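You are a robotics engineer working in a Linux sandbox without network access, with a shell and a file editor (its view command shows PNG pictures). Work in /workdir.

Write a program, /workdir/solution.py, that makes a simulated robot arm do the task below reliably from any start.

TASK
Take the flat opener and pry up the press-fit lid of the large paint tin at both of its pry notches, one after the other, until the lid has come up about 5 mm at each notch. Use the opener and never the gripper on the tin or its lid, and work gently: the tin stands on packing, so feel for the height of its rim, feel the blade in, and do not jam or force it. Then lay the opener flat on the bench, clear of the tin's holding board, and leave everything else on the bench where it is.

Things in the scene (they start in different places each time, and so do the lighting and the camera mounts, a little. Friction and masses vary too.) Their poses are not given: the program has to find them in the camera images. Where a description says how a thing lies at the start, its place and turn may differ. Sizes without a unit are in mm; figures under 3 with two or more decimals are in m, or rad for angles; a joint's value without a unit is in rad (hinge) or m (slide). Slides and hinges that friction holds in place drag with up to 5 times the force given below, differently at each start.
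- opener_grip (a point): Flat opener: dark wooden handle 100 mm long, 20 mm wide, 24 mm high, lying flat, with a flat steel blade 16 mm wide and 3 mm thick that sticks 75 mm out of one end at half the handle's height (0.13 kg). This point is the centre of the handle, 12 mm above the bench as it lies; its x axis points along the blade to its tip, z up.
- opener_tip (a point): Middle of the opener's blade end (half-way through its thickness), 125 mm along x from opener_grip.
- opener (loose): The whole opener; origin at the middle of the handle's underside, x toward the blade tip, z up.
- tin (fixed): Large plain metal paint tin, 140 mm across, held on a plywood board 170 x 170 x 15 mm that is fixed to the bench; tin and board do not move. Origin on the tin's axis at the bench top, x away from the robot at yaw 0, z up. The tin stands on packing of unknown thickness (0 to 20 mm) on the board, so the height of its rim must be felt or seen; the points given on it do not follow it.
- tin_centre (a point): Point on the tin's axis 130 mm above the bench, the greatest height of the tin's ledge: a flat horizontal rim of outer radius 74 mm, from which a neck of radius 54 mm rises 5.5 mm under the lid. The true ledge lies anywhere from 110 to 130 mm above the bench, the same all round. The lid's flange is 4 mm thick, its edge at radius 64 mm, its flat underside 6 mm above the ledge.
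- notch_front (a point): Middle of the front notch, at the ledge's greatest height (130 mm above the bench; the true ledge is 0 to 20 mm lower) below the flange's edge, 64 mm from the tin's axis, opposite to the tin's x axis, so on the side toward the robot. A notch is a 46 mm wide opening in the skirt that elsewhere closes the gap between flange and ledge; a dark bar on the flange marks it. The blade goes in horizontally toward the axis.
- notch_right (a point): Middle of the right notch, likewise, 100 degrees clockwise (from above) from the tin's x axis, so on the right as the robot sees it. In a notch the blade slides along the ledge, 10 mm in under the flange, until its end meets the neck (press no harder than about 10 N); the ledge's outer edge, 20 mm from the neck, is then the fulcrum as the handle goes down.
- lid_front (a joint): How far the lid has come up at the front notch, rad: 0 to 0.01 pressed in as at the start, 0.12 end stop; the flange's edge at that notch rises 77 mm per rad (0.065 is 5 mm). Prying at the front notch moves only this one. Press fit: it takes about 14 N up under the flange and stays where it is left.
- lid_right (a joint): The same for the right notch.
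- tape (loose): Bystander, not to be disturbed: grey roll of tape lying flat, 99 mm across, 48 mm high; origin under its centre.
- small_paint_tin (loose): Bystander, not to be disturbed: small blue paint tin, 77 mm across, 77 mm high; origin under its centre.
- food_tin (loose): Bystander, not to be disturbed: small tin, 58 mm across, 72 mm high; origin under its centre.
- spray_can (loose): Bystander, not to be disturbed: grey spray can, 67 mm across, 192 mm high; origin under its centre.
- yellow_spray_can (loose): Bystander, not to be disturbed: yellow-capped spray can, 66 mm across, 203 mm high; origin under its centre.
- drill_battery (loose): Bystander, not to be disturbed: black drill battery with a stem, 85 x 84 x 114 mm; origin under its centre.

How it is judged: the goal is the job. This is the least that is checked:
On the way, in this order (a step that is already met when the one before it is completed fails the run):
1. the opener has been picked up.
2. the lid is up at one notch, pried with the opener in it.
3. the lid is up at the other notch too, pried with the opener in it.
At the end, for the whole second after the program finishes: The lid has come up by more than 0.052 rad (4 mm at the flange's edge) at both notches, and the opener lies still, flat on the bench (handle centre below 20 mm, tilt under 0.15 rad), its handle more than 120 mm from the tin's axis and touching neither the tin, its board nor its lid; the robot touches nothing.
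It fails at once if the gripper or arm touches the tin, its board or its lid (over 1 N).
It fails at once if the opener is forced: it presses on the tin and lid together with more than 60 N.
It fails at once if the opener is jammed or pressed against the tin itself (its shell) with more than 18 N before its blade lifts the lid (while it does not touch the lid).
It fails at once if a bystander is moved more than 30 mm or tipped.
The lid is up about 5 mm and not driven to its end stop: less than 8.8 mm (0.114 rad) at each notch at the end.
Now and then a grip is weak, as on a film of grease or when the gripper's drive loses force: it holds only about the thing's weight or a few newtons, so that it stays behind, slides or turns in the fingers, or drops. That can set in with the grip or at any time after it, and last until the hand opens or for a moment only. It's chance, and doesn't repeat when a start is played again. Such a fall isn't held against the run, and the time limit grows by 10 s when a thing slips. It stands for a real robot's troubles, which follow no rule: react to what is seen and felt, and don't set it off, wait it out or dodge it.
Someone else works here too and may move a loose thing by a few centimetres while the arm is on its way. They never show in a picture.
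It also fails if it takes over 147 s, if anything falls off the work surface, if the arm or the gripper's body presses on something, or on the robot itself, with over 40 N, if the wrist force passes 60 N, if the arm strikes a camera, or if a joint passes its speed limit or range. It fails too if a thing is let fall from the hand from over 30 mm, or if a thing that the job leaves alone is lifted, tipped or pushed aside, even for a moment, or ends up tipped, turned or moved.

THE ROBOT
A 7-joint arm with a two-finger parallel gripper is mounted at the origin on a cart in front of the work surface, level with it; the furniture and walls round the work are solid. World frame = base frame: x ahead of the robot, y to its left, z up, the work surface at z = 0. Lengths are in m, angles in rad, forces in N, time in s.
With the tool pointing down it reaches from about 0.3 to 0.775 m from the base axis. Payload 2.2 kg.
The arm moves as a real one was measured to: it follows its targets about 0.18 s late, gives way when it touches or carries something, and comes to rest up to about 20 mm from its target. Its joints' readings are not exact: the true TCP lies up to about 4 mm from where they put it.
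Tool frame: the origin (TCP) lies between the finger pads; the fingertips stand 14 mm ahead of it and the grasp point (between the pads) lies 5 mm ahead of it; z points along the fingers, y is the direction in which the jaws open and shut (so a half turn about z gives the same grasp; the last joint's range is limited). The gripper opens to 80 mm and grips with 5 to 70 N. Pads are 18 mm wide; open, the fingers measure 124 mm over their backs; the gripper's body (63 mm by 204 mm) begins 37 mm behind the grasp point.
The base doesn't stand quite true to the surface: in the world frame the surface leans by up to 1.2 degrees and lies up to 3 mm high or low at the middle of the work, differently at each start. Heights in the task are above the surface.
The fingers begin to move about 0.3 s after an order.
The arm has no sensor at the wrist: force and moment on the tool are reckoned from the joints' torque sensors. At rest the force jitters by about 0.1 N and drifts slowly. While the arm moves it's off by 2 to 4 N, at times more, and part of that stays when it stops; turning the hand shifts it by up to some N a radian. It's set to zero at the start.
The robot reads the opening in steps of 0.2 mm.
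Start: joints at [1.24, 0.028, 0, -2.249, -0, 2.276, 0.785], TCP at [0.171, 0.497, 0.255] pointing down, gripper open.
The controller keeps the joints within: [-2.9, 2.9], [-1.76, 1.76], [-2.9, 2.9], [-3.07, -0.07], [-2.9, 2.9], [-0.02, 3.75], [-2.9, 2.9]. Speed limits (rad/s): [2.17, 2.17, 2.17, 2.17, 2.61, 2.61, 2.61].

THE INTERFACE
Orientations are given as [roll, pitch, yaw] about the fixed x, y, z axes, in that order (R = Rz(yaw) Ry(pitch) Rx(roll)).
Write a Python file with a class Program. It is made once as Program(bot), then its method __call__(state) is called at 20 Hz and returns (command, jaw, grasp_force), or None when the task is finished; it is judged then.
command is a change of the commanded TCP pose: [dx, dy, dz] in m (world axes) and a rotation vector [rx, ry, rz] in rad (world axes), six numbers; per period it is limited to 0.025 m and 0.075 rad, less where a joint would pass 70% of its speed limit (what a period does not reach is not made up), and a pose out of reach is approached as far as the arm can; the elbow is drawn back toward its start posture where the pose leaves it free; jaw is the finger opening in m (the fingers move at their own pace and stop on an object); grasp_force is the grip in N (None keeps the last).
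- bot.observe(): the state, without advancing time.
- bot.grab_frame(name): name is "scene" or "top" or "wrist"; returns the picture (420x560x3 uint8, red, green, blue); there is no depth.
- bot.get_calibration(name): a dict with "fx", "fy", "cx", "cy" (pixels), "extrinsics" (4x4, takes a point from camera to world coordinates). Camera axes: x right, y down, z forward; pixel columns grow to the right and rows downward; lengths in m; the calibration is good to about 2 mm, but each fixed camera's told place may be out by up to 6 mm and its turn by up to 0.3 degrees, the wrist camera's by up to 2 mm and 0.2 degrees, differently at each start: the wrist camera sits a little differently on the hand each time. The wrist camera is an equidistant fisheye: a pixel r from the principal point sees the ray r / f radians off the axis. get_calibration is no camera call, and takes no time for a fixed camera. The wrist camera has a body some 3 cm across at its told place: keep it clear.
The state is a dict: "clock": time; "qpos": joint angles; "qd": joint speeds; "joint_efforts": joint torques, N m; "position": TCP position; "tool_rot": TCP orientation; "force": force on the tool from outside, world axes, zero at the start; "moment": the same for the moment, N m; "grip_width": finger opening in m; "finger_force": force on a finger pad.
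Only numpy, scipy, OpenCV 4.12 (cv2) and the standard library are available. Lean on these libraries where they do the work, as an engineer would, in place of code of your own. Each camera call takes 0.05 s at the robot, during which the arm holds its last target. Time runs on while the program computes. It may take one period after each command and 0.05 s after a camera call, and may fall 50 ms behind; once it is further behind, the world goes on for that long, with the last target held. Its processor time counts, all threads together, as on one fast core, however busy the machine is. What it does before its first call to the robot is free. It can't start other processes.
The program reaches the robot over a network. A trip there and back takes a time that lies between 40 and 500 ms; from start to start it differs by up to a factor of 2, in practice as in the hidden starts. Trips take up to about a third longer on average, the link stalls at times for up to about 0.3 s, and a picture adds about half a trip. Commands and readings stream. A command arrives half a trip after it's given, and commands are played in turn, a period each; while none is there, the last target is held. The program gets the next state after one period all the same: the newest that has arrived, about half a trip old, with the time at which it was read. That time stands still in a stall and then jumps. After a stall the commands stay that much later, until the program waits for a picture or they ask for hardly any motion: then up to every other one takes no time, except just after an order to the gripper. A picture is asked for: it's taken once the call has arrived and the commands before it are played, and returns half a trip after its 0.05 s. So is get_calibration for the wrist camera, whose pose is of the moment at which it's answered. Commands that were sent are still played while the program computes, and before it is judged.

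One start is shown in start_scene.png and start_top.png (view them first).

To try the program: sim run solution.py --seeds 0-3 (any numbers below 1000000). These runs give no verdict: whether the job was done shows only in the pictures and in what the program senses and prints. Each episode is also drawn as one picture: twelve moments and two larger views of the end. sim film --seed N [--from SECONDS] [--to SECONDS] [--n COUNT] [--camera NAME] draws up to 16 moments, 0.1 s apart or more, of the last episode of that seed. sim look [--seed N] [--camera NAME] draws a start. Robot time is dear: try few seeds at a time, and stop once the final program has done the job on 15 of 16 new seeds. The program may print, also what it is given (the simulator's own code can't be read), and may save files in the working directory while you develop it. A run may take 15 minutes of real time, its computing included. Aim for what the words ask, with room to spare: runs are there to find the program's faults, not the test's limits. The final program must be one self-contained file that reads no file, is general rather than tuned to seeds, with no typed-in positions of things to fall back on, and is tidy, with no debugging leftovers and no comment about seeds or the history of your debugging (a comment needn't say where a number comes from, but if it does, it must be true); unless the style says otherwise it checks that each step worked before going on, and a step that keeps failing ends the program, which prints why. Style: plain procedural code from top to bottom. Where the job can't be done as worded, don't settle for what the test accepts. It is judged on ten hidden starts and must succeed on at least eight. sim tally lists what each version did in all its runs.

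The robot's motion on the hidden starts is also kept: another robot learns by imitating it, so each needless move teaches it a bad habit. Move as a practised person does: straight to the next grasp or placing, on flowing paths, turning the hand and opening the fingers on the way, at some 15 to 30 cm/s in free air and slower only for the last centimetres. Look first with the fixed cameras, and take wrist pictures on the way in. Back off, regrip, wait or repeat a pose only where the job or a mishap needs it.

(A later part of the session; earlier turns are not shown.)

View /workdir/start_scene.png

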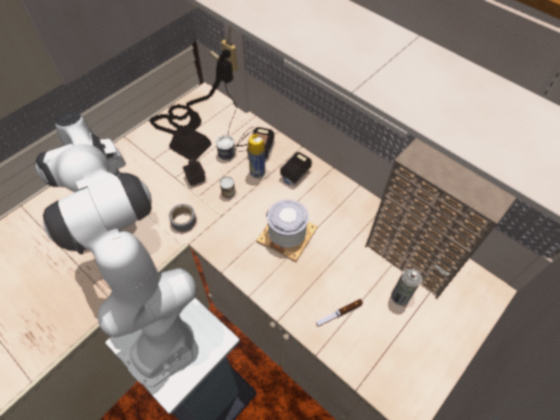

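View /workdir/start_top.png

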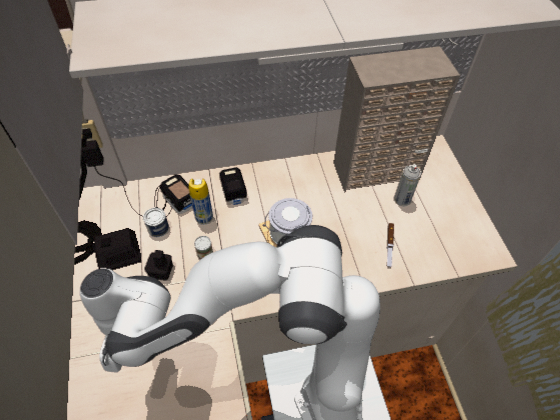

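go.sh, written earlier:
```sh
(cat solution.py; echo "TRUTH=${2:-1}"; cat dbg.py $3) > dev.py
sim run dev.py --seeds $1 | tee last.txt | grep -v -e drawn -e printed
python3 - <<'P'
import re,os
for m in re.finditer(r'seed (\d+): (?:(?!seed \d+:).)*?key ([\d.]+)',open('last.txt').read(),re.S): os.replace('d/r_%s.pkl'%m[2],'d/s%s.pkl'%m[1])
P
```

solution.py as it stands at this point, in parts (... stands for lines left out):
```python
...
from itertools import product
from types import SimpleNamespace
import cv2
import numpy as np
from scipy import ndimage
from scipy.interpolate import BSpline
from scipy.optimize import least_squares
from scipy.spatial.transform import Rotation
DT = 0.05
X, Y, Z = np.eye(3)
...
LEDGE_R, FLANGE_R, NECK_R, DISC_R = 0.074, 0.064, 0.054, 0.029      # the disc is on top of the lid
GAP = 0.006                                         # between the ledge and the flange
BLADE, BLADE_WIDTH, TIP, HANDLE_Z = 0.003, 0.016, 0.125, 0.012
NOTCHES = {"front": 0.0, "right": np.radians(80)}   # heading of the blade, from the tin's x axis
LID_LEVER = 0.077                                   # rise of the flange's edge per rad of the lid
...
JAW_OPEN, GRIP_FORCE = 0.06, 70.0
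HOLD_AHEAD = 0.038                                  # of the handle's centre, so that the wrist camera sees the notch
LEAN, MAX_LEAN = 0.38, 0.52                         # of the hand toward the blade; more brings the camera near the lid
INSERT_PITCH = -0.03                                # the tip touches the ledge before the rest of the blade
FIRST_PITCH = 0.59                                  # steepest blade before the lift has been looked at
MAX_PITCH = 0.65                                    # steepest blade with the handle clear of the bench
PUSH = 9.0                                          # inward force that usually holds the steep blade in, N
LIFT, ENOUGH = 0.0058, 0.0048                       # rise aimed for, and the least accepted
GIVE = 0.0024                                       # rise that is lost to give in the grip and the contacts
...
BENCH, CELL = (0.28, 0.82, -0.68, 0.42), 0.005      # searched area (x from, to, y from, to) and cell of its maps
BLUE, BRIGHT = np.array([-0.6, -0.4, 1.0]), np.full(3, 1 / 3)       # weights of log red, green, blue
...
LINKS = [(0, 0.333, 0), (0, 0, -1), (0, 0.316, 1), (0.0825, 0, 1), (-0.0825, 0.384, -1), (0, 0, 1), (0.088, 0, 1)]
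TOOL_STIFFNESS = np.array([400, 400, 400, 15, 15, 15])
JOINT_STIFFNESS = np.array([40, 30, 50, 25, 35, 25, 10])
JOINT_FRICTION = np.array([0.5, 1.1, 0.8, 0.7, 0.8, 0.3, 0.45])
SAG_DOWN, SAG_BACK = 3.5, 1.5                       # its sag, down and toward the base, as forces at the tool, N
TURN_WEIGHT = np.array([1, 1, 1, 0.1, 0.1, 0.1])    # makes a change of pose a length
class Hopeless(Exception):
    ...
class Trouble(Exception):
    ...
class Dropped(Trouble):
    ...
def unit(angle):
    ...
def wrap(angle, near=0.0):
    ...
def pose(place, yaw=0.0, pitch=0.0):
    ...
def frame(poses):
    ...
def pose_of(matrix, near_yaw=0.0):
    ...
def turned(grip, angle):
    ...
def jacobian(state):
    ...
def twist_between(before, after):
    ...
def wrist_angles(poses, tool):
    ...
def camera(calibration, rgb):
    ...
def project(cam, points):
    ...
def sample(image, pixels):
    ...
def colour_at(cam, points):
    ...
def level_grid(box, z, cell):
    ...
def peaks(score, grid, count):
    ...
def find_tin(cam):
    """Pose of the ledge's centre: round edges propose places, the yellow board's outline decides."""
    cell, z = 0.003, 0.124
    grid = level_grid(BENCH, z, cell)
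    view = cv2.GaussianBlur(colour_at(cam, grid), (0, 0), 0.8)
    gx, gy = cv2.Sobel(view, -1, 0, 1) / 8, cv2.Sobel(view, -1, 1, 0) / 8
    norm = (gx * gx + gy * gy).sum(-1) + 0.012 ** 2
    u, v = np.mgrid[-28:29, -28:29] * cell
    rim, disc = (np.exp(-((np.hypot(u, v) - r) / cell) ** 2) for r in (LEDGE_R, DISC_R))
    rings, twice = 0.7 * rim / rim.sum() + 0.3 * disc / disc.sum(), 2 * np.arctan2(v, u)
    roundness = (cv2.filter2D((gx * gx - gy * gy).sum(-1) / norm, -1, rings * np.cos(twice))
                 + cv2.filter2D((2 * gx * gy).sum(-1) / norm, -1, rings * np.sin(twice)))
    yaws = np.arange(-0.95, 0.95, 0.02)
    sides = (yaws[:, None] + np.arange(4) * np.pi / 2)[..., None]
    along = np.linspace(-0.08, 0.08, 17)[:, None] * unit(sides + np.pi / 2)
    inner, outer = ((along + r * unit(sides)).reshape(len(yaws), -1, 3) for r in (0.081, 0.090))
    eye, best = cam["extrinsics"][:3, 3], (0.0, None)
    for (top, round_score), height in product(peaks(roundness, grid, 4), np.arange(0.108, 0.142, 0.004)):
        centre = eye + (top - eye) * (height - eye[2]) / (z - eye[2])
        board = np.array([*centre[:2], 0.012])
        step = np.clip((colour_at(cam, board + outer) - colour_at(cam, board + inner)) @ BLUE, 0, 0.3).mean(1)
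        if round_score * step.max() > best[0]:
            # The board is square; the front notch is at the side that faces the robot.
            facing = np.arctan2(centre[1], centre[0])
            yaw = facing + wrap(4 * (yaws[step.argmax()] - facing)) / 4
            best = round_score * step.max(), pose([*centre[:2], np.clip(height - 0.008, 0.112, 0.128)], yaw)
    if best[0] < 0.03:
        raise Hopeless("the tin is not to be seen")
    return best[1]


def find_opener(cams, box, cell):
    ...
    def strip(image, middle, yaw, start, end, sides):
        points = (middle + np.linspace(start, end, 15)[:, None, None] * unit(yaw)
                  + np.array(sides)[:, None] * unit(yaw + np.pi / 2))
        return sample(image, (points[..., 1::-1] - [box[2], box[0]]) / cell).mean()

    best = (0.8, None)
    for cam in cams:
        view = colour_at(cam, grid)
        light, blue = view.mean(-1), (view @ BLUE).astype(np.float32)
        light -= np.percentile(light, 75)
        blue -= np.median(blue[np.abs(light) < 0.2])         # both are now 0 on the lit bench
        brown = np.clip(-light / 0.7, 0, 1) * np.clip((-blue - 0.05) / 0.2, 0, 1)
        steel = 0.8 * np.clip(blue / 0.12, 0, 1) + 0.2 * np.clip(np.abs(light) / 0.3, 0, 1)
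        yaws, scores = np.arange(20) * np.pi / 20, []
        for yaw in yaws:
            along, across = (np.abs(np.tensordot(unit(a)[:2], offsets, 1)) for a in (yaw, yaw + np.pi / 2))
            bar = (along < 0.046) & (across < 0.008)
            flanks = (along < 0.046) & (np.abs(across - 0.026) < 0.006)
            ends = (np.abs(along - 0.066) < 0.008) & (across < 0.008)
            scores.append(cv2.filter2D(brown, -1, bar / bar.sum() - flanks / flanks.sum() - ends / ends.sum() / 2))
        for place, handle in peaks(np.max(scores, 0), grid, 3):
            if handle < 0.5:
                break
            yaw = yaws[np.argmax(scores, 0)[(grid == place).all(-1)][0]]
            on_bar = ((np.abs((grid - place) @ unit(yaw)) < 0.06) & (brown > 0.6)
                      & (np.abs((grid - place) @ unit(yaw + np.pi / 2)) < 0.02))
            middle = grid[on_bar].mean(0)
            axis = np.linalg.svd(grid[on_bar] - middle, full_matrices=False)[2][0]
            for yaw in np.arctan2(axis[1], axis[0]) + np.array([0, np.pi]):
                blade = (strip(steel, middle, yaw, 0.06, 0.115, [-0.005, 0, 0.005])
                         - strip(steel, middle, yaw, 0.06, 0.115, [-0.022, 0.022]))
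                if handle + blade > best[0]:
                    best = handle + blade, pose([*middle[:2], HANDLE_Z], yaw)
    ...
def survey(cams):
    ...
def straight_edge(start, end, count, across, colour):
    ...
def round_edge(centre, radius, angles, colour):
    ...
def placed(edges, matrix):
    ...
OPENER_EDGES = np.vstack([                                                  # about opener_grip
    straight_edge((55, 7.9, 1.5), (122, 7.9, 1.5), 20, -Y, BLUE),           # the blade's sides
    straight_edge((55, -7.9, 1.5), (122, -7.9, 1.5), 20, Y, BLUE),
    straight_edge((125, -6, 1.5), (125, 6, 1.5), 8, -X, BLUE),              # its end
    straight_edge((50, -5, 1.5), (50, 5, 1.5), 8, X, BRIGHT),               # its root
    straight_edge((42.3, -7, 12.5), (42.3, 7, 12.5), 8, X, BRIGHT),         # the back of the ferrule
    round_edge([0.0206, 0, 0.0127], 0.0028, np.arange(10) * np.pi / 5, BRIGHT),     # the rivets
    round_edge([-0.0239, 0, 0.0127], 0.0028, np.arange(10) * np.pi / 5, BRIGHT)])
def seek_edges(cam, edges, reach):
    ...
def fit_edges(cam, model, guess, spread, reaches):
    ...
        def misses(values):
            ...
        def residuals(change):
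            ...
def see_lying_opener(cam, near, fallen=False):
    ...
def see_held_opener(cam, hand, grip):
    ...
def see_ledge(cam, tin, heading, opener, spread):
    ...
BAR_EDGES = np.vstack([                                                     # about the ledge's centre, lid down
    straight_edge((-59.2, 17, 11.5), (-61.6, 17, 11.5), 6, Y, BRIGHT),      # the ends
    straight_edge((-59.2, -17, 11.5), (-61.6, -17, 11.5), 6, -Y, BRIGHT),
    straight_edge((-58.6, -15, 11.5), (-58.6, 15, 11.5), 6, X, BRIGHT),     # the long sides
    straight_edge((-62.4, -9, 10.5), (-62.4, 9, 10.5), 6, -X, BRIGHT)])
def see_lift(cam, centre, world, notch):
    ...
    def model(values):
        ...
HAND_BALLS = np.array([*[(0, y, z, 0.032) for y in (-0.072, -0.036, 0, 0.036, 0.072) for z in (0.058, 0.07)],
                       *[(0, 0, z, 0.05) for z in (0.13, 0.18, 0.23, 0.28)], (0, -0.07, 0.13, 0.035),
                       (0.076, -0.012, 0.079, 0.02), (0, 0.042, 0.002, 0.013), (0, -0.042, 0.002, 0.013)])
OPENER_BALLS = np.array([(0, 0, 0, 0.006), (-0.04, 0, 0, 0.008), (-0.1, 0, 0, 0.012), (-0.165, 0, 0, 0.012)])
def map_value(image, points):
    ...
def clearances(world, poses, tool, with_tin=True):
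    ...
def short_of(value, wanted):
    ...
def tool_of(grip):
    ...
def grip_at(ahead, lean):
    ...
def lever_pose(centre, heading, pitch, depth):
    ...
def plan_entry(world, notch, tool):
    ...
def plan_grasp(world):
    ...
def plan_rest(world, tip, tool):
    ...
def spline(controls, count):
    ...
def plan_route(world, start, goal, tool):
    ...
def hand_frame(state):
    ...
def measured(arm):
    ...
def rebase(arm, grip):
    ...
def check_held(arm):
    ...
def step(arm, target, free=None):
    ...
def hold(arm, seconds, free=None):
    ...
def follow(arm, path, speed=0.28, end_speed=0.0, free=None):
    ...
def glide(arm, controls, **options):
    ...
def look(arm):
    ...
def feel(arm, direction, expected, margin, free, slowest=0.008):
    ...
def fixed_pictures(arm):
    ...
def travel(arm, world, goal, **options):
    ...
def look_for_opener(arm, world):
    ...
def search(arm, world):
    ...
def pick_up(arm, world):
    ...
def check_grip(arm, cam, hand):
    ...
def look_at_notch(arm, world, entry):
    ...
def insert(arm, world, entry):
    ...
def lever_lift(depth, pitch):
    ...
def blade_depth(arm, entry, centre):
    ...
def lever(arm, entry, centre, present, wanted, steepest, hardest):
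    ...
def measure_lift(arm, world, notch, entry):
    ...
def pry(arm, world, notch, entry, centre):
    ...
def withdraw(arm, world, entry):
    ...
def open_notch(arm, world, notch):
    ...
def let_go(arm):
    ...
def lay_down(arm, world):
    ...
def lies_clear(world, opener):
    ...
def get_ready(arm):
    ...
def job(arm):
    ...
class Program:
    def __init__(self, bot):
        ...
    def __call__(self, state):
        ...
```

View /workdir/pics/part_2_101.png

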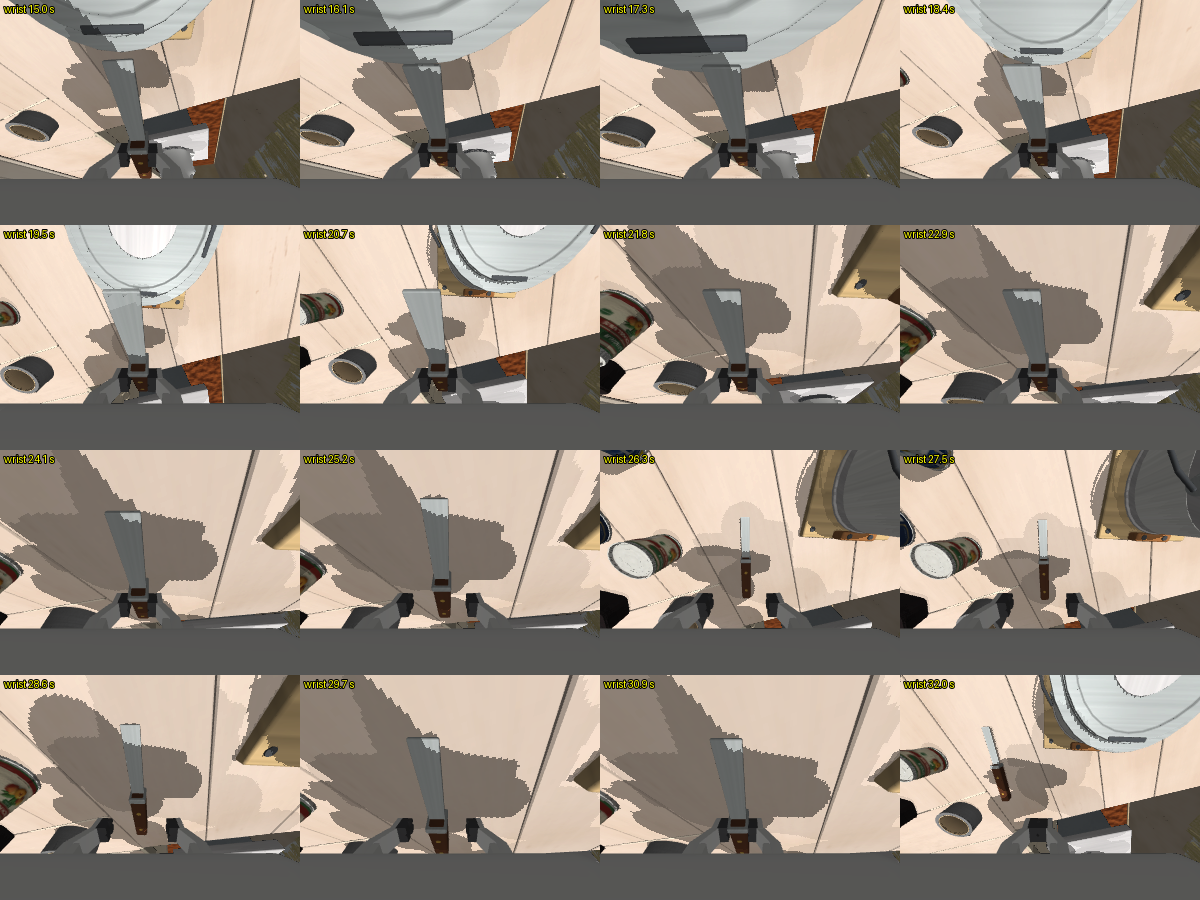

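```bash
cd /workdir && sim run solution.py --seeds 104-107
```

```text
seed 104: ran (44.54 s, 0.39 s of it while the program computed)
  peaks (forces smoothed over 0.04 s; joint_speed as a share of its limit): {'wrist_N': 8.87, 'joint_speed': 0.53}
  printed:
    Done. The lid is up by 5.7 mm (front), 5.2 mm (right)
seed 105: ran (45.38 s, 0.38 s of it while the program computed)
  peaks (forces smoothed over 0.04 s; joint_speed as a share of its limit): {'wrist_N': 12.35, 'joint_speed': 0.54}; upsets: ['opener was moved 29 mm at 5.0 s']
  printed:
    Done. The lid is up by 6.5 mm (front), 5.8 mm (right)
seed 106: ran (45.16 s, 0.39 s of it while the program computed)
  peaks (forces smoothed over 0.04 s; joint_speed as a share of its limit): {'wrist_N': 8.43, 'joint_speed': 0.52}
  printed:
    Done. The lid is up by 5.0 mm (front), 5.2 mm (right)
seed 107: ran (46.22 s, 0.38 s of it while the program computed)
  peaks (forces smoothed over 0.04 s; joint_speed as a share of its limit): {'wrist_N': 9.08, 'joint_speed': 0.53}
  printed:
    Done. The lid is up by 5.7 mm (front), 5.7 mm (right)
seed 104 drawn, picture: /workdir/pics/film_84_104.png
seed 105 drawn, picture: /workdir/pics/film_84_105.png
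seed 106 drawn, picture: /workdir/pics/film_84_106.png
seed 107 drawn, picture: /workdir/pics/film_84_107.png
4 run
```

```bash
cd /workdir && sim run solution.py --seeds 108-111
```

```text
seed 108: ran (34.76 s, 0.62 s of it while the program computed)
  peaks (forces smoothed over 0.04 s; joint_speed as a share of its limit): {'wrist_N': 1.38, 'joint_speed': 0.28}; upsets: ['opener was moved 27 mm at 5.3 s']
  printed:
    At 7.0 s: the opener is not lying where it was expected.
    At 20.0 s: the opener is not lying where it was expected.
    At 33.2 s: the opener is not lying where it was expected.
    Giving up: the opener is not lying where it was expected.
seed 109: ran (45.58 s, 0.46 s of it while the program computed)
  peaks (forces smoothed over 0.04 s; joint_speed as a share of its limit): {'wrist_N': 10.3, 'joint_speed': 0.53}
  printed:
    Done. The lid is up by 5.5 mm (front), 6.1 mm (right)
seed 110: ran (44.53 s, 0.44 s of it while the program computed)
  peaks (forces smoothed over 0.04 s; joint_speed as a share of its limit): {'wrist_N': 11.39, 'joint_speed': 0.52}
  printed:
    Done. The lid is up by 5.5 mm (front), 6.0 mm (right)
seed 111: ran (54.08 s, 0.56 s of it while the program computed)
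  peaks (forces smoothed over 0.04 s; joint_speed as a share of its limit): {'wrist_N': 10.62, 'joint_speed': 0.53}
  printed:
    At 11.2 s: the opener has left the fingers.
    Done. The lid is up by 5.1 mm (front), 5.9 mm (right)
seed 108 drawn, picture: /workdir/pics/film_88_108.png
seed 109 drawn, picture: /workdir/pics/film_88_109.png
seed 110 drawn, picture: /workdir/pics/film_88_110.png
seed 111 drawn, picture: /workdir/pics/film_88_111.png
4 run
```

View /workdir/pics/film_88_108.png

```bash
cd /workdir && ls; ls d | head -80; cat pics.py
```

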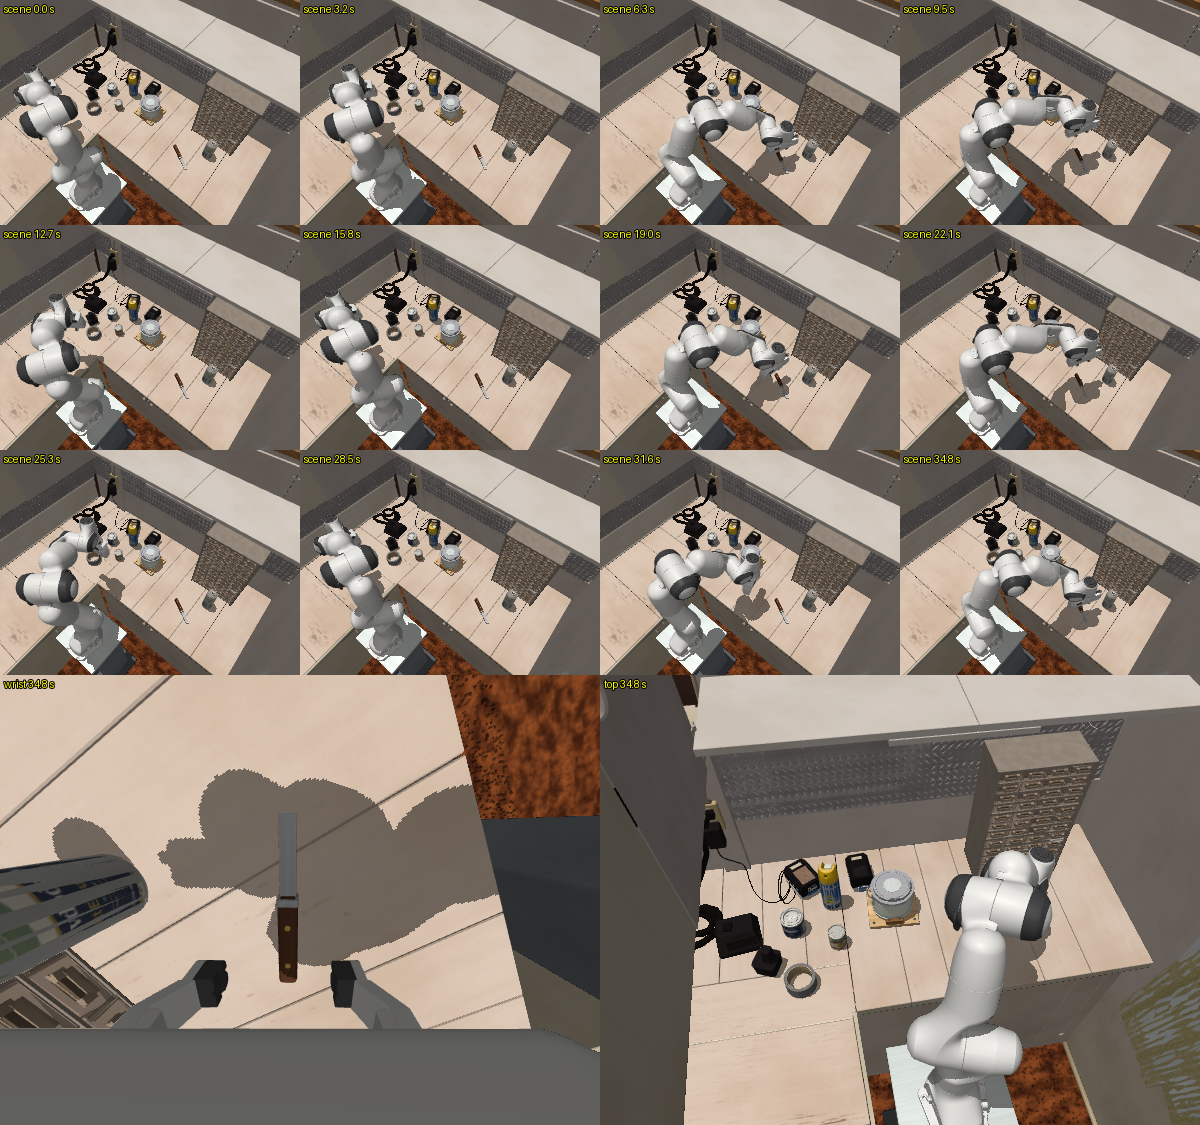

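```text
d
dbg.py
dev.py
e1.py
e10.py
e11.py
e2.py
e3.py
e4.py
e5.py
e6.py
e7.py
e8.py
e9.py
ed.py
ex1.py
go.sh
ident.py
keep1.py
keep2.py
kin.py
last.txt
mk.sh
pics
pics.py
probe.py
run_ex1.py
scene_o.png
seeds.txt
show.py
solution.py
start_scene.png
start_top.png
t1.py
t10.py
t11.py
t12.py
t13.py
t14.py
t15.py
t16.py
t2.py
t20.py
t21.py
t22.py
t23.py
t24.py
t25.py
t26.py
t27.py
t28.py
t29.py
t3.py
t30.py
t31.py
t4.py
t5.py
t6.py
t7.py
t8.py
t9.py
top_o.png
truth.py
v.py
v2.py
vis1.py
vis2.py
w.png
w3.py
weak.py
weak2.py
z.png
z2.png
zero.py
all.pkl
e_0.623.pkl
e_0.659.pkl
old
p_0_867.pkl
p_1_868.pkl
p_2_865.pkl
p_3_870.pkl
p_4_914.pkl
p_5_911.pkl
p_6_917.pkl
p_7_908.pkl
q_1.40662.pkl
q_1.41010.pkl
q_1.42034.pkl
q_1.42127.pkl
q_1.42327.pkl
q_1.42483.pkl
q_1.42598.pkl
q_1.42939.pkl
q_1.43006.pkl
q_1.43256.pkl
q_1.43405.pkl
q_1.43558.pkl
q_1.43632.pkl
q_1.43663.pkl
q_1.43981.pkl
q_1.44007.pkl
q_1.44271.pkl
q_1.44323.pkl
q_1.44865.pkl
q_1.44994.pkl
q_1.45266.pkl
q_1.45361.pkl
q_1.47441.pkl
q_1.48121.pkl
s0.pkl
s1.pkl
s10.pkl
s103.pkl
s106.pkl
s12.pkl
s16.pkl
s17.pkl
s2.pkl
s22.pkl
s26.pkl
s28.pkl
s29.pkl
s3.pkl
s31.pkl
s4.pkl
s40.pkl
s41.pkl
s42.pkl
s43.pkl
s5.pkl
s6.pkl
s9.pkl
worlds.pkl
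import pickle,sys,cv2,numpy as np
ims=[]
for a in sys.argv[1:]:
    s,_,sel=a.partition(':')
    L,P=pickle.load(open('d/s%s.pkl'%s,'rb'))
    for i in ([int(x) for x in sel.split(',')] if sel else range(len(P))):
        p=P[i];im=(255*(p['im']/255.)**.75).astype('u1');cv2.putText(im,'%s:%d %s %.1f'%(s,i,p['tag'],p['t']),(5,412),0,.5,(255,255,0));ims.append(im)
while len(ims)%4: ims.append(0*im)
im=np.vstack([np.hstack(ims[i:i+4]) for i in range(0,len(ims),4)])
cv2.imwrite('z.png',cv2.resize(im,None,fx=.85,fy=.85,interpolation=cv2.INTER_AREA)[...,::-1])
```

```bash
cd /workdir && cat > stop1.py <<'E'
_lfo=look_for_opener
_srch=search
def search(arm,w):
    x, y = w.opener[:2]
    yield from travel(arm, w, pose([x, y, 0.26], arm.target[3]))
    yield from look(arm)
    raise Hopeless('stop')
E
sh go.sh 108 0 stop1.py 2>&1 | tail; ls -la d/s103.pkl d/s106.pkl d/s108.pkl; ls d/old | head -50
cat > t40.py <<'E'
import pickle,numpy as np,cv2,solution as S
from solution import *
L,P=pickle.load(open('d/s108.pkl','rb'))
ims=[]
for p in P:
    cam=camera(p['cal'],p['im']);near=p['opener']
    box=(near[0]-.17,near[0]+.17,near[1]-.17,near[1]+.17)
    print(p['tag'],near,find_opener([cam],box,.003))
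    grid=level_grid(box,.018,.003);view=colour_at(cam,grid)
    light, blue = view.mean(-1), (view @ BLUE).astype(np.float32)
    light -= np.percentile(light, 75)
    blue -= np.median(blue[np.abs(light) < 0.2])
    brown = np.clip(-light / 0.7, 0, 1) * np.clip((-blue - 0.05) / 0.2, 0, 1)
    steel = 0.8 * np.clip(blue / 0.12, 0, 1) + 0.2 * np.clip(np.abs(light) / 0.3, 0, 1)
    g=lambda a:np.repeat(np.clip(a*255,0,255)[...,None],3,-1)
    ims.append(np.hstack([np.exp(view)-8,g(brown),g(steel),g(blue+.5)]))
cv2.imwrite('z.png',cv2.resize(np.vstack(ims).clip(0,255).astype('u1'),None,fx=3,fy=3,interpolation=0)[...,::-1])
E
python3 t40.py
```

View /workdir/z.png

```text
1 run
108 none
Traceback (most recent call last):
  File "/workdir/truth.py", line 45, in <module>
    cv2.imwrite('z.png',np.vstack([np.hstack(ims[i:i+2]) for i in range(0,len(ims),2)])[...,::-1])
                        ~~~~~~~~~^^^^^^^^^^^^^^^^^^^^^^^^^^^^^^^^^^^^^^^^^^^^^^^^^^^^^^
ValueError: need at least one array to concatenate
-rw-r--r-- 1 agent agent  5812464 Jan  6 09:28 d/s103.pkl
-rw-r--r-- 1 agent agent 10636181 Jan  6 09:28 d/s106.pkl
-rw-r--r-- 1 agent agent  1531081 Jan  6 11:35 d/s108.pkl
look_for_opener.look [ 0.50536527 -0.2834491   0.012       4.16939797  0.          0.        ] None
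search.look [ 0.50536527 -0.2834491   0.012       4.16939797  0.          0.        ] None
```

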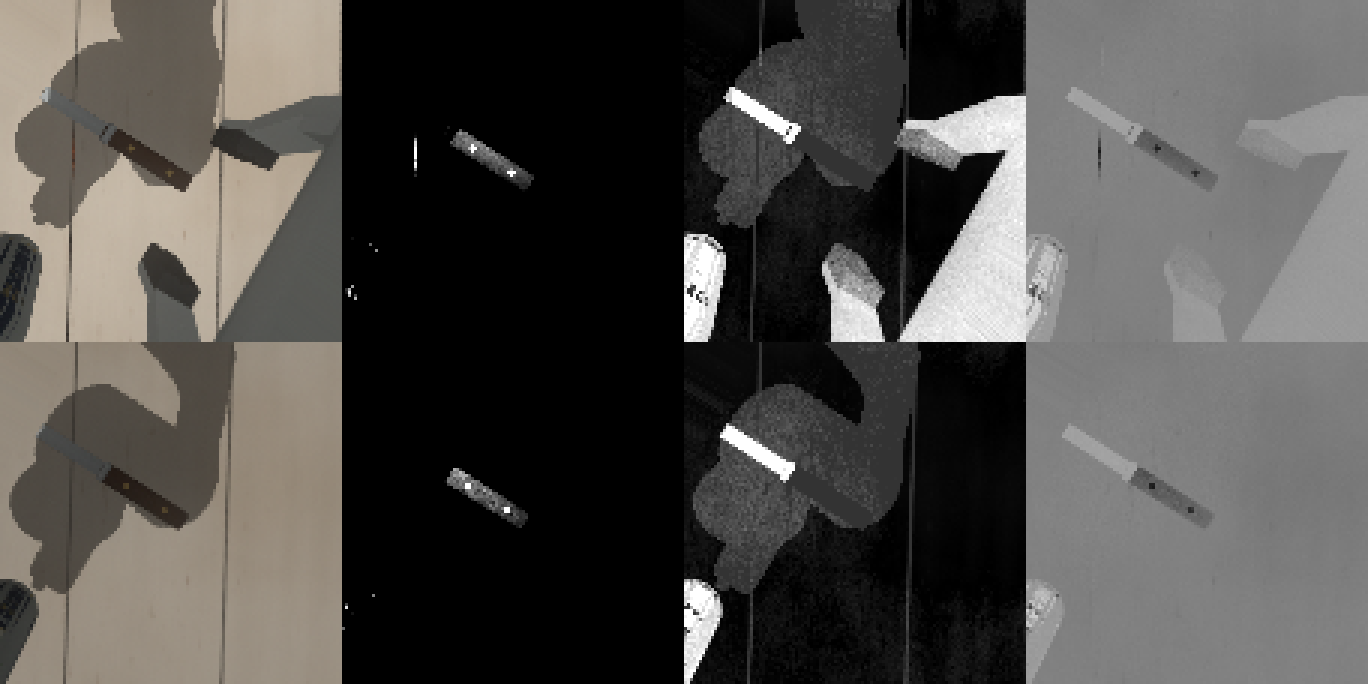

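```bash
cd /workdir && cat t24.py | head -20; cat > t41.py <<'E'
import pickle,glob,numpy as np,cv2
A=pickle.load(open('d/all.pkl','rb'));print(type(A),len(A))
a=A[0] if isinstance(A,list) else next(iter(A.items()));print(type(a),[type(x) for x in a])
for f in ['d/s103.pkl','d/s106.pkl',glob.glob('d/q_*')[0],glob.glob('d/p_*')[0]]:
    x=pickle.load(open(f,'rb'));print(f,type(x),len(x),[type(y) for y in x][:4], list(x.keys()) if isinstance(x,dict) else '')
E
python3 t41.py; ls d/old; cat seeds.txt | head; grep -l all.pkl *.py
```

```text
import pickle,time
from solution import *
np.set_printoptions(precision=2,suppress=True,linewidth=220)
Q=pickle.load(open('d/all.pkl','rb'))
W=[survey([camera(d[c+'_cal'],d[c]) for c in('scene','top')]) for d in Q];pickle.dump(W,open('d/worlds.pkl','wb'))
for i,w in enumerate(W):
    t=time.time();g,ah=plan_grasp(w);t=time.time()-t;lean=-g[4];T=tool_of(grip_at(ah,lean));e=plan_entry(w,'right',T)
    g7,gb=wrist_angles(g,np.eye(4))
    print(i,'op',w.opener[[0,1,3]],'ahead',ah,'lean %.2f skew %.2f q7 %.2f room %.0f | turn %.2f room %.0f  t %.3f'%(lean,wrap(g[3]-w.opener[3]),g7,1e3*clearances(w,g,np.eye(4))[:-2].min(),e.heading-w.tin[3]-1.396,e.room*1e3,t))
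<class 'list'> 32
<class 'dict'> [<class 'str'>, <class 'str'>, <class 'str'>, <class 'str'>, <class 'str'>, <class 'str'>, <class 'str'>]
d/s103.pkl <class 'tuple'> 2 [<class 'list'>, <class 'list'>] 
d/s106.pkl <class 'tuple'> 2 [<class 'list'>, <class 'list'>] 
d/q_1.42327.pkl <class 'dict'> 4 [<class 'str'>, <class 'str'>, <class 'str'>, <class 'str'>] ['scene', 'scene_cal', 'top', 'top_cal']
d/p_3_870.pkl <class 'dict'> 7 [<class 'str'>, <class 'str'>, <class 'str'>, <class 'str'>] ['st', 'scene', 'scene_cal', 'top', 'top_cal', 'wrist', 'wrist_cal']
seed 8: ran (2.91 s)	    1.45266
seed 9: ran (2.77 s)	    1.43981
seed 10: ran (2.33 s)	    1.43256
seed 11: ran (2.23 s)	    1.44323
seed 12: ran (2.46 s)	    1.44007
seed 13: ran (2.37 s)	    1.43405
seed 14: ran (2.94 s)	    1.42327
seed 15: ran (2.93 s)	    1.41010
seed 16: ran (3.09 s)	    1.45361
seed 17: ran (2.48 s)	    1.42034
t10.py
t11.py
t24.py
t27.py
t41.py
```

```bash
cd /workdir && cat > t42.py <<'E'
import pickle,glob,numpy as np,cv2
from solution import *
def stats(cam,box,cell,op):
    grid=level_grid(box,.018,cell);view=colour_at(cam,grid)
    light, blue = view.mean(-1), (view @ BLUE).astype(np.float32)
    light -= np.percentile(light, 75)
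    blue -= np.median(blue[np.abs(light) < 0.2])
    u=(grid-op[:3])@unit(op[3]);v=abs((grid-op[:3])@unit(op[3]+np.pi/2))
    h=(abs(u)<.035)&(v<.005);b=(u>.065)&(u<.11)&(v<.004)
    bench=(abs(u)<.04)&(v>.022)&(v<.035)
    return np.r_[np.median(light[h]),np.median(blue[h]),np.median(blue[b]),np.percentile(blue[bench],[10,90])]
np.set_printoptions(precision=2,suppress=True,linewidth=200)
for f in sorted(glob.glob('d/s*.pkl')):
    L,P=pickle.load(open(f,'rb'))
    for p in P:
        if p['grip'] is None and ('look_for' in p['tag']):
            cam=camera(p['cal'],p['im']);near=p['opener']
            op=see_lying_opener(cam,near)
            if op is None: print(f,'none');op=pose([.49,-.31,0],near[3]) ;continue
            print(f,stats(cam,(near[0]-.17,near[0]+.17,near[1]-.17,near[1]+.17),.003,op))
Q=pickle.load(open('d/all.pkl','rb'))
for i,d in enumerate(Q):
    cams=[camera(d[c+'_cal'],d[c]) for c in('scene','top')];op=find_opener(cams,BENCH,.004)
    print(i,*[stats(c,BENCH,.004,op) for c in cams])
E
python3 t42.py
```

```text
d/s0.pkl [-1.77 -0.34  0.15 -0.02  0.01]
d/s1.pkl [-1.55 -0.29  0.14 -0.01  0.01]
d/s10.pkl [-1.24 -0.4   0.18 -0.    0.02]
d/s103.pkl [-1.66 -0.32  0.14  0.    0.02]
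d/s106.pkl [-1.12 -0.48  0.12 -0.05  0.02]
d/s106.pkl [-1.48 -0.48  0.11 -0.05 -0.02]
d/s108.pkl none
d/s12.pkl [-1.23 -0.41  0.13 -0.    0.01]
d/s12.pkl none
d/s12.pkl [-1.33 -0.4  -0.01 -0.02  0.  ]
d/s16.pkl [-1.24 -0.2   0.1  -0.02  0.01]
d/s2.pkl [-1.63 -0.42  0.14  0.    0.01]
d/s22.pkl [-1.62 -0.46  0.13 -0.05 -0.03]
d/s26.pkl [-1.71 -0.38  0.16  0.    0.02]
d/s28.pkl [-1.2  -0.43  0.14  0.    0.01]
d/s29.pkl [-1.65 -0.38  0.18 -0.    0.01]
d/s3.pkl [-1.66 -0.33  0.14  0.    0.02]
d/s31.pkl [-1.29 -0.43  0.12 -0.02  0.01]
d/s31.pkl none
d/s4.pkl [-1.01 -0.33  0.11 -0.07 -0.04]
d/s40.pkl [-1.73 -0.35  0.13  0.    0.02]
d/s41.pkl [-1.74 -0.36  0.14  0.    0.02]
d/s42.pkl [-1.46 -0.2   0.13 -0.04 -0.01]
d/s43.pkl [-1.12 -0.44  0.15 -0.02  0.02]
d/s5.pkl [-1.15 -0.45  0.12 -0.05  0.02]
d/s6.pkl [-1.12 -0.48  0.12 -0.04  0.02]
d/s9.pkl [-1.02 -0.18  0.13 -0.02  0.  ]
0 [-1.28 -0.71  0.14 -0.01  0.02] [-1.13 -0.62  0.13 -0.    0.02]
1 [-1.44 -0.65  0.18 -0.01  0.02] [-0.84 -0.43  0.03 -0.17  0.01]
2 [-0.93 -0.31  0.11 -0.05  0.  ] [-1.25 -0.56  0.15 -0.05 -0.  ]
3 [-1.26 -0.65  0.16  0.01  0.02] [-1.06 -0.58  0.14  0.    0.02]
4 [-0.98 -0.43  0.11 -0.03  0.03] [-0.81 -0.27  0.13 -0.04  0.01]
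5 [-1.33 -0.68  0.07 -0.02  0.02] [-1.13 -0.72  0.07 -0.05  0.  ]
6 [-1.05 -0.5   0.08 -0.07  0.03] [-1.91 -0.57  0.12 -0.07  0.01]
7 [-0.92 -0.25  0.07 -0.03  0.02] [-1.18 -0.66  0.1  -0.02  0.01]
8 [-0.46 -0.15 -0.   -0.03  0.02] [-1.22 -0.69  0.11 -0.03  0.02]
9 [-1.42 -0.76  0.12 -0.01  0.02] [-1.87 -0.51  0.04 -0.08  0.01]
10 [-1.07 -0.39  0.2  -0.    0.02] [-1.13 -0.45  0.2  -0.01  0.02]
11 [-1.41 -0.64  0.18 -0.02  0.02] [-1.22 -0.59  0.16 -0.01  0.01]
12 [-1.39 -0.68  0.16  0.    0.02] [-1.19 -0.63  0.09 -0.    0.01]
13 [-1.26 -0.74  0.16 -0.05 -0.  ] [-0.82 -0.32  0.12 -0.04 -0.  ]
14 [-0.9  -0.29  0.17  0.    0.02] [-1.19 -0.63  0.17 -0.01  0.01]
15 [-1.2  -0.79  0.09 -0.06  0.03] [-0.6  -0.34  0.01 -0.11  0.01]
16 [-1.28 -0.8   0.11 -0.01  0.02] [-1.55 -0.64  0.07 -0.02  0.  ]
17 [-1.12 -0.74  0.15 -0.01  0.02] [-0.8  -0.28  0.1  -0.02  0.01]
18 [-0.68 -0.13 -0.   -0.04  0.02] [-1.21 -0.57  0.19  0.    0.02]
19 [-1.32 -0.67  0.15 -0.04 -0.  ] [-0.09 -0.03 -0.02 -0.23 -0.01]
20 [-1.37 -0.61  0.2  -0.04  0.  ] [-0.65 -0.05  0.17 -0.01  0.12]
21 [-1.31 -0.73  0.14 -0.05 -0.02] [-1.11 -0.33  0.11 -0.06 -0.02]
22 [-0.79 -0.36  0.12 -0.01  0.02] [-1.39 -0.7   0.09 -0.03  0.01]
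23 [-1.09 -0.49  0.15 -0.    0.02] [-1.25 -0.53  0.21 -0.01  0.01]
24 [-1.31 -0.87  0.02 -0.07 -0.  ] [-0.04 -0.03  0.01 -0.12 -0.  ]
25 [-1.32 -0.71  0.19 -0.01  0.02] [-0.82 -0.29  0.07 -0.05  0.02]
26 [-1.13 -0.45  0.13  0.01  0.03] [-1.   -0.31  0.16 -0.    0.01]
27 [-1.17 -0.75  0.09 -0.06  0.01] [-1.19 -0.65  0.16 -0.05  0.01]
28 [-0.65 -0.19  0.06  0.    0.02] [-1.16 -0.67  0.1   0.    0.01]
29 [-1.17 -0.66  0.18 -0.01  0.02] [-1.2  -0.6   0.2  -0.01  0.01]
30 [-1.   -0.13  0.05 -0.16 -0.  ] [-1.13 -0.54  0.15 -0.03  0.  ]
31 [-0.89 -0.39  0.09 -0.04  0.03] [-1.93 -0.57  0.07 -0.11  0.01]
```

```bash
cd /workdir && cat > t43.py <<'E'
import pickle,glob,numpy as np,cv2,inspect
import solution as S
from solution import *
src=inspect.getsource(S.find_opener)
old="np.clip(-light / 0.7, 0, 1) * np.clip((-blue - 0.05) / 0.2, 0, 1)"
def mk(e):
    g=dict(vars(S));exec(src.replace(old,e).replace("return best[1]","return best"),g);return g['find_opener']
V=[mk(old),mk("np.clip(-light / 0.7, 0, 1) * np.clip((-blue - 0.02) / 0.1, 0, 1)"),mk("np.clip(-light / 0.9, 0, 1) * np.clip((0.02-blue) / 0.08, 0, 1)"),mk("np.clip((-light-.3) / 0.6, 0, 1) * np.clip((0.05-blue) / 0.08, 0, 1)")]
def rep(name,rs,ref=None):
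    if ref is None: ref=next((r[1] for r in rs if r[1] is not None),None)
    print(name,' | '.join('none          ' if r[1] is None else '%.2f %4.0f %5.2f'%(r[0],1e3*np.linalg.norm((r[1]-ref)[:2]),wrap(r[1][3]-ref[3])) for r in rs))
for f in sorted(glob.glob('d/s*.pkl')):
    L,P=pickle.load(open(f,'rb'))
    for p in P:
        if p['grip'] is None and p['tag'] not in('after','before'):
            cam=camera(p['cal'],p['im']);near=p['opener']
            rep('%-10s %-10s'%(f,p['tag'][:10]),[v([cam],(near[0]-.17,near[0]+.17,near[1]-.17,near[1]+.17),.003) for v in V],see_lying_opener(cam,near))
Q=pickle.load(open('d/all.pkl','rb'))
for i,d in enumerate(Q):
    cams=[camera(d[c+'_cal'],d[c]) for c in('scene','top')]
    rep('%2d'%i,[v(cams,BENCH,.004) for v in V])
E
python3 t43.py
```

```text
d/s0.pkl   look_for_o 1.69    6 -0.01 | 1.69    6 -0.01 | 1.40    6 -0.00 | 1.21    6 -0.01
d/s0.pkl   lay_down.l 1.72    6  0.00 | 1.72    6 -0.01 | 1.61    5 -0.00 | 1.44    5 -0.00
d/s1.pkl   look_for_o 1.80    6  0.01 | 1.82    6  0.01 | 1.71    5  0.01 | 1.62    5  0.00
d/s1.pkl   lay_down.l 1.79    9  0.00 | 1.83    8 -0.00 | 1.61    8  0.00 | 1.47    8  0.00
d/s1.pkl   lay_down.l 1.71    9  0.01 | 1.78    8 -0.01 | 1.73    7 -0.00 | 1.71    7 -0.00
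d/s10.pkl  look_for_o 1.69    5 -0.00 | 1.69    5  0.00 | 1.68    5 -0.00 | 1.64    4 -0.00
d/s10.pkl  lay_down.l 1.76    6 -0.00 | 1.76    5 -0.00 | 1.72    6  0.00 | 1.72    6  0.00
d/s103.pkl look_for_o 1.75    3 -0.00 | 1.74    2  0.00 | 1.69    2 -0.00 | 1.51    2  0.00
d/s103.pkl lay_down.l 1.75    2 -0.01 | 1.76    2 -0.00 | 1.57    1  0.00 | 1.10    7 -0.06
d/s106.pkl look_for_o 1.75    9 -0.00 | 1.74    8 -0.00 | 1.69    7 -0.02 | 1.70    7 -0.02
d/s106.pkl lay_down.l 1.75   10  0.00 | 1.68   10  0.00 | 1.46   10  0.00 | 1.65   10 -0.01
d/s106.pkl search.loo 1.74    8 -0.00 | 1.68    9 -0.01 | 1.51   10 -0.01 | 1.66    9 -0.01
d/s106.pkl look_for_o 1.76    9 -0.01 | 1.69    9 -0.02 | 1.48    9 -0.02 | 1.61    9 -0.02
d/s106.pkl lay_down.l 1.76   10 -0.01 | 1.66   10 -0.01 | 1.28    8  0.03 | 1.38    8  0.04
d/s108.pkl look_for_o none           | 1.54    0  0.00 | 1.63    2 -0.02 | 1.54    2 -0.02
d/s108.pkl search.loo none           | 1.55    0  0.00 | 1.52    2  0.02 | 1.45    2  0.01
d/s12.pkl  look_for_o 1.78    7  0.00 | 1.78    7 -0.00 | 1.75    7 -0.00 | 1.73    7 -0.00
d/s12.pkl  search.loo 1.64    0  0.00 | 1.64    0 -0.01 | 1.61    0 -0.00 | 1.63    1 -0.00
d/s12.pkl  look_for_o 1.24    0  0.00 | 1.24    0  0.01 | 1.16    0  0.01 | 1.15    0  0.00
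d/s12.pkl  search.loo 1.20    8 -0.01 | 1.21    8 -0.01 | 1.14    8 -0.01 | 1.11    7 -0.01
d/s12.pkl  look_for_o 1.22    9 -0.01 | 1.24    8 -0.00 | 1.15    8 -0.00 | 1.13    8 -0.00
d/s12.pkl  lay_down.l 1.24    8 -0.00 | 1.22    9 -0.01 | 1.07    8 -0.01 | 1.05    8 -0.00
d/s12.pkl  lay_down.l 1.30    8 -0.00 | 1.30    8  0.00 | 1.17    8  0.00 | 1.14    8  0.00
d/s16.pkl  look_for_o 1.30   24  0.00 | 1.59   10  0.01 | 1.46    9  0.01 | 1.15    1  0.06
d/s16.pkl  lay_down.l 1.34    8  0.02 | 1.54   12 -0.00 | 1.15  128  1.52 | 1.17  129  1.51
d/s2.pkl   look_for_o 1.66    1  0.00 | 1.67    1 -0.00 | 1.62    1 -0.01 | 1.56    2 -0.01
d/s2.pkl   lay_down.l 1.70    6 -0.00 | 1.70    5  0.01 | 1.68    5  0.00 | 1.64    4  0.00
d/s22.pkl  look_for_o 1.80    4 -0.01 | 1.69    3 -0.01 | 1.19    1 -0.05 | 1.17    2 -0.06
d/s22.pkl  lay_down.l 1.74    4 -0.00 | 1.52    4 -0.01 | none           | none          
d/s22.pkl  lay_down.l 1.72    4  0.00 | 1.71    4  0.00 | 1.53    4  0.00 | 1.53    3 -0.00
d/s26.pkl  look_for_o 1.74    6 -0.01 | 1.74    6 -0.01 | 1.66    6 -0.02 | 1.57    6 -0.02
d/s26.pkl  lay_down.l 1.76    6  0.00 | 1.80    7 -0.01 | 1.74    6 -0.02 | 1.65    5 -0.02
d/s26.pkl  lay_down.l 1.76    6 -0.01 | 1.75    6  0.00 | 1.56    6  0.00 | 1.51    6 -0.00
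d/s28.pkl  look_for_o 1.76    5 -0.01 | 1.76    5 -0.01 | 1.74    4 -0.01 | 1.73    4 -0.01
d/s28.pkl  lay_down.l 1.76    5 -0.00 | 1.77    5 -0.01 | 1.49    6  0.00 | 1.35    6  0.00
d/s29.pkl  look_for_o 1.76   14 -0.00 | 1.77   13 -0.00 | 1.71   13 -0.00 | 1.65   13 -0.00
d/s29.pkl  lay_down.l 1.74   12 -0.00 | 1.74   12 -0.01 | 1.69   12 -0.01 | 1.64   12 -0.00
d/s29.pkl  lay_down.l 1.76    9  0.00 | 1.76    9  0.00 | 1.60    9  0.00 | 1.55    8 -0.00
d/s3.pkl   look_for_o 1.75    2  0.00 | 1.76    2 -0.00 | 1.69    2  0.00 | 1.52    2  0.00
d/s3.pkl   lay_down.l 1.73    5 -0.00 | 1.73    5 -0.00 | 1.69    4 -0.00 | 1.57    4 -0.00
d/s3.pkl   lay_down.l 1.75    1 -0.00 | 1.75    1  0.00 | 1.51    1 -0.01 | 1.24    7 -0.04
d/s31.pkl  look_for_o 1.73    4  0.01 | 1.75    3  0.01 | 1.49    2  0.03 | 1.44    1  0.03
d/s31.pkl  search.loo 1.14    0  0.00 | 1.14    0 -0.00 | 1.03    0 -0.00 | 1.06    3  0.03
d/s31.pkl  look_for_o 1.11    0  0.00 | 1.12    0 -0.00 | 1.05    0 -0.00 | 0.90    1  0.01
d/s31.pkl  lay_down.l 1.33    7 -0.01 | 1.34    7 -0.01 | 1.28  168  1.51 | 1.29  168  1.51
d/s31.pkl  lay_down.l 1.25    0  0.00 | 1.25    0  0.00 | 1.00    0  0.01 | 0.89    1 -0.00
d/s31.pkl  lay_down.l 1.26   10 -0.01 | 1.26   10 -0.01 | 1.02    9  0.00 | 1.00    7  0.02
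d/s4.pkl   look_for_o 1.68    6 -0.01 | 1.63    6 -0.01 | 1.26    3 -0.06 | 1.60    5 -0.01
d/s4.pkl   lay_down.l 1.70    8 -0.00 | 1.50    7 -0.00 | 1.29    3  0.01 | 1.50    6 -0.01
d/s40.pkl  look_for_o 1.76    7  0.00 | 1.76    7  0.00 | 1.64    8  0.00 | 1.42    8  0.00
d/s40.pkl  lay_down.l 1.79    7 -0.01 | 1.79    7 -0.01 | 1.63    8 -0.01 | 1.57    7 -0.01
d/s41.pkl  look_for_o 1.71   13 -0.01 | 1.71   13 -0.00 | 1.65   13  0.00 | 1.54   14  0.01
d/s41.pkl  lay_down.l 1.69   13  0.00 | 1.69   12  0.00 | 1.63   12 -0.00 | 1.50   12 -0.01
d/s41.pkl  lay_down.l 1.80   10 -0.00 | 1.80   10  0.00 | 1.53    9  0.00 | 0.80  141 -1.74
d/s42.pkl  look_for_o 1.59   13 -0.00 | 1.77    6 -0.00 | 1.31    7  0.04 | 1.14    4  0.06
d/s42.pkl  lay_down.l 1.28   10  0.03 | 1.79    6 -0.00 | 1.57    5  0.00 | 1.53    3  0.01
d/s43.pkl  look_for_o 1.70    4  0.00 | 1.71    4 -0.00 | 1.60    4 -0.00 | 1.58    4 -0.00
d/s43.pkl  lay_down.l 1.82    5 -0.00 | 1.82    5 -0.01 | 1.65    6 -0.00 | 1.54    6 -0.00
d/s43.pkl  lay_down.l 1.72    6 -0.02 | 1.74    7 -0.01 | 1.52    5  0.02 | 1.50  110  1.48
d/s5.pkl   look_for_o 1.70    2 -0.01 | 1.68    2 -0.01 | 1.62    3 -0.01 | 1.61    2 -0.02
d/s5.pkl   lay_down.l 1.59    5 -0.00 | 1.23    7 -0.02 | none           | none          
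d/s6.pkl   look_for_o 1.73    9 -0.01 | 1.71    9 -0.00 | 1.65    8 -0.03 | 1.68    7 -0.02
d/s6.pkl   lay_down.l 1.72    8 -0.00 | 1.70    8 -0.00 | 1.62    8 -0.00 | 1.66    7 -0.00
d/s6.pkl   lay_down.l 1.76    9 -0.00 | 1.67   10 -0.01 | 1.26    9  0.02 | 1.39    8  0.03
d/s9.pkl   look_for_o 1.22   21  0.02 | 1.64    8 -0.01 | 1.63    6  0.00 | 1.62    5  0.00
d/s9.pkl   lay_down.l 1.29   18 -0.01 | 1.64    7 -0.00 | 1.58    6  0.00 | 1.59    6  0.00
d/s9.pkl   lay_down.l 1.37   18  0.00 | 1.71    9 -0.00 | 1.75    6 -0.00 | 1.73    6  0.00
 0 1.70    0  0.00 | 1.73    1  0.02 | 1.71    2  0.02 | 1.66    3  0.03
 1 1.74    0  0.00 | 1.78    2 -0.00 | 1.69    2 -0.01 | 1.73    3 -0.00
 2 1.79    0  0.00 | 1.75    1  0.01 | 1.75    1  0.01 | 1.81    1 -0.01
 3 1.77    0  0.00 | 1.79    3  0.00 | 1.80    3 -0.01 | 1.79    4  0.00
 4 1.53    0  0.00 | 1.64    9 -0.00 | 1.56    9  0.03 | 1.54    2  0.00
 5 1.43    0  0.00 | 1.42    8  0.00 | 1.38    1  0.01 | 1.39    7  0.00
 6 1.48    0  0.00 | 1.51    1  0.00 | 1.46    1  0.01 | 1.48    1  0.00
 7 1.63    0  0.00 | 1.59    1 -0.01 | 1.57    1 -0.01 | 1.58    1 -0.02
 8 1.59    0  0.00 | 1.63    0  0.01 | 1.56    1 -0.00 | 1.56    1  0.00
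 9 1.59    0  0.00 | 1.56    2 -0.02 | 1.61    8  0.05 | 1.68    9  0.04
10 1.73    0  0.00 | 1.77    1 -0.01 | 1.76    3 -0.02 | 1.81    3 -0.01
11 1.73    0  0.00 | 1.76    0  0.00 | 1.67    4 -0.00 | 1.67    4  0.00
12 1.70    0  0.00 | 1.75    1  0.01 | 1.74    2  0.01 | 1.73    3  0.01
13 1.73    0  0.00 | 1.73    1  0.01 | 1.69    2  0.01 | 1.75    2  0.01
14 1.82    0  0.00 | 1.82    1  0.00 | 1.79    2  0.00 | 1.81    2 -0.00
15 1.40    0  0.00 | 1.41    0 -0.01 | 1.38    1  0.01 | 1.37    1 -0.00
16 1.61    0  0.00 | 1.64    1  0.00 | 1.62    1 -0.00 | 1.64    1  0.02
17 1.60    0  0.00 | 1.62    0  0.00 | 1.73   12 -0.03 | 1.79   13 -0.02
18 1.83    0  0.00 | 1.83    1 -0.01 | 1.76    1  0.02 | 1.77    2  0.01
19 1.80    0  0.00 | 1.76   17 -0.02 | 1.79    1 -0.00 | 1.82   20 -0.02
20 1.75    0  0.00 | 1.81    0 -0.00 | 1.78    3  0.01 | 1.82    1  0.01
21 1.69    0  0.00 | 1.66    5  0.03 | 1.62    2 -0.01 | 1.66    6  0.02
22 1.43    0  0.00 | 1.50    1 -0.02 | 1.34    2  0.00 | 1.36    4 -0.06
23 1.70    0  0.00 | 1.73    2  0.00 | 1.69   11  0.05 | 1.73    2  0.01
24 1.05    0  0.00 | 1.04    0  0.00 | 1.01    1  0.00 | 1.04    1 -0.01
25 1.76    0  0.00 | 1.75    0 -0.01 | 1.76    2 -0.01 | 1.82    3 -0.01
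26 1.59    0  0.00 | 1.70    1  0.00 | 1.75    3 -0.02 | 1.73    5 -0.03
27 1.67    0  0.00 | 1.66    8 -0.03 | 1.65    2  0.01 | 1.76    3 -0.01
28 1.57    0  0.00 | 1.64   12  0.02 | 1.59   13  0.03 | 1.55   14  0.02
29 1.69    0  0.00 | 1.72    0 -0.01 | 1.67    1 -0.02 | 1.67    2 -0.02
30 1.71    0  0.00 | 1.71    2  0.00 | 1.69   10  0.00 | 1.69   11 -0.04
31 1.44    0  0.00 | 1.43    3  0.02 | 1.35    4  0.02 | 1.40    4  0.00
```

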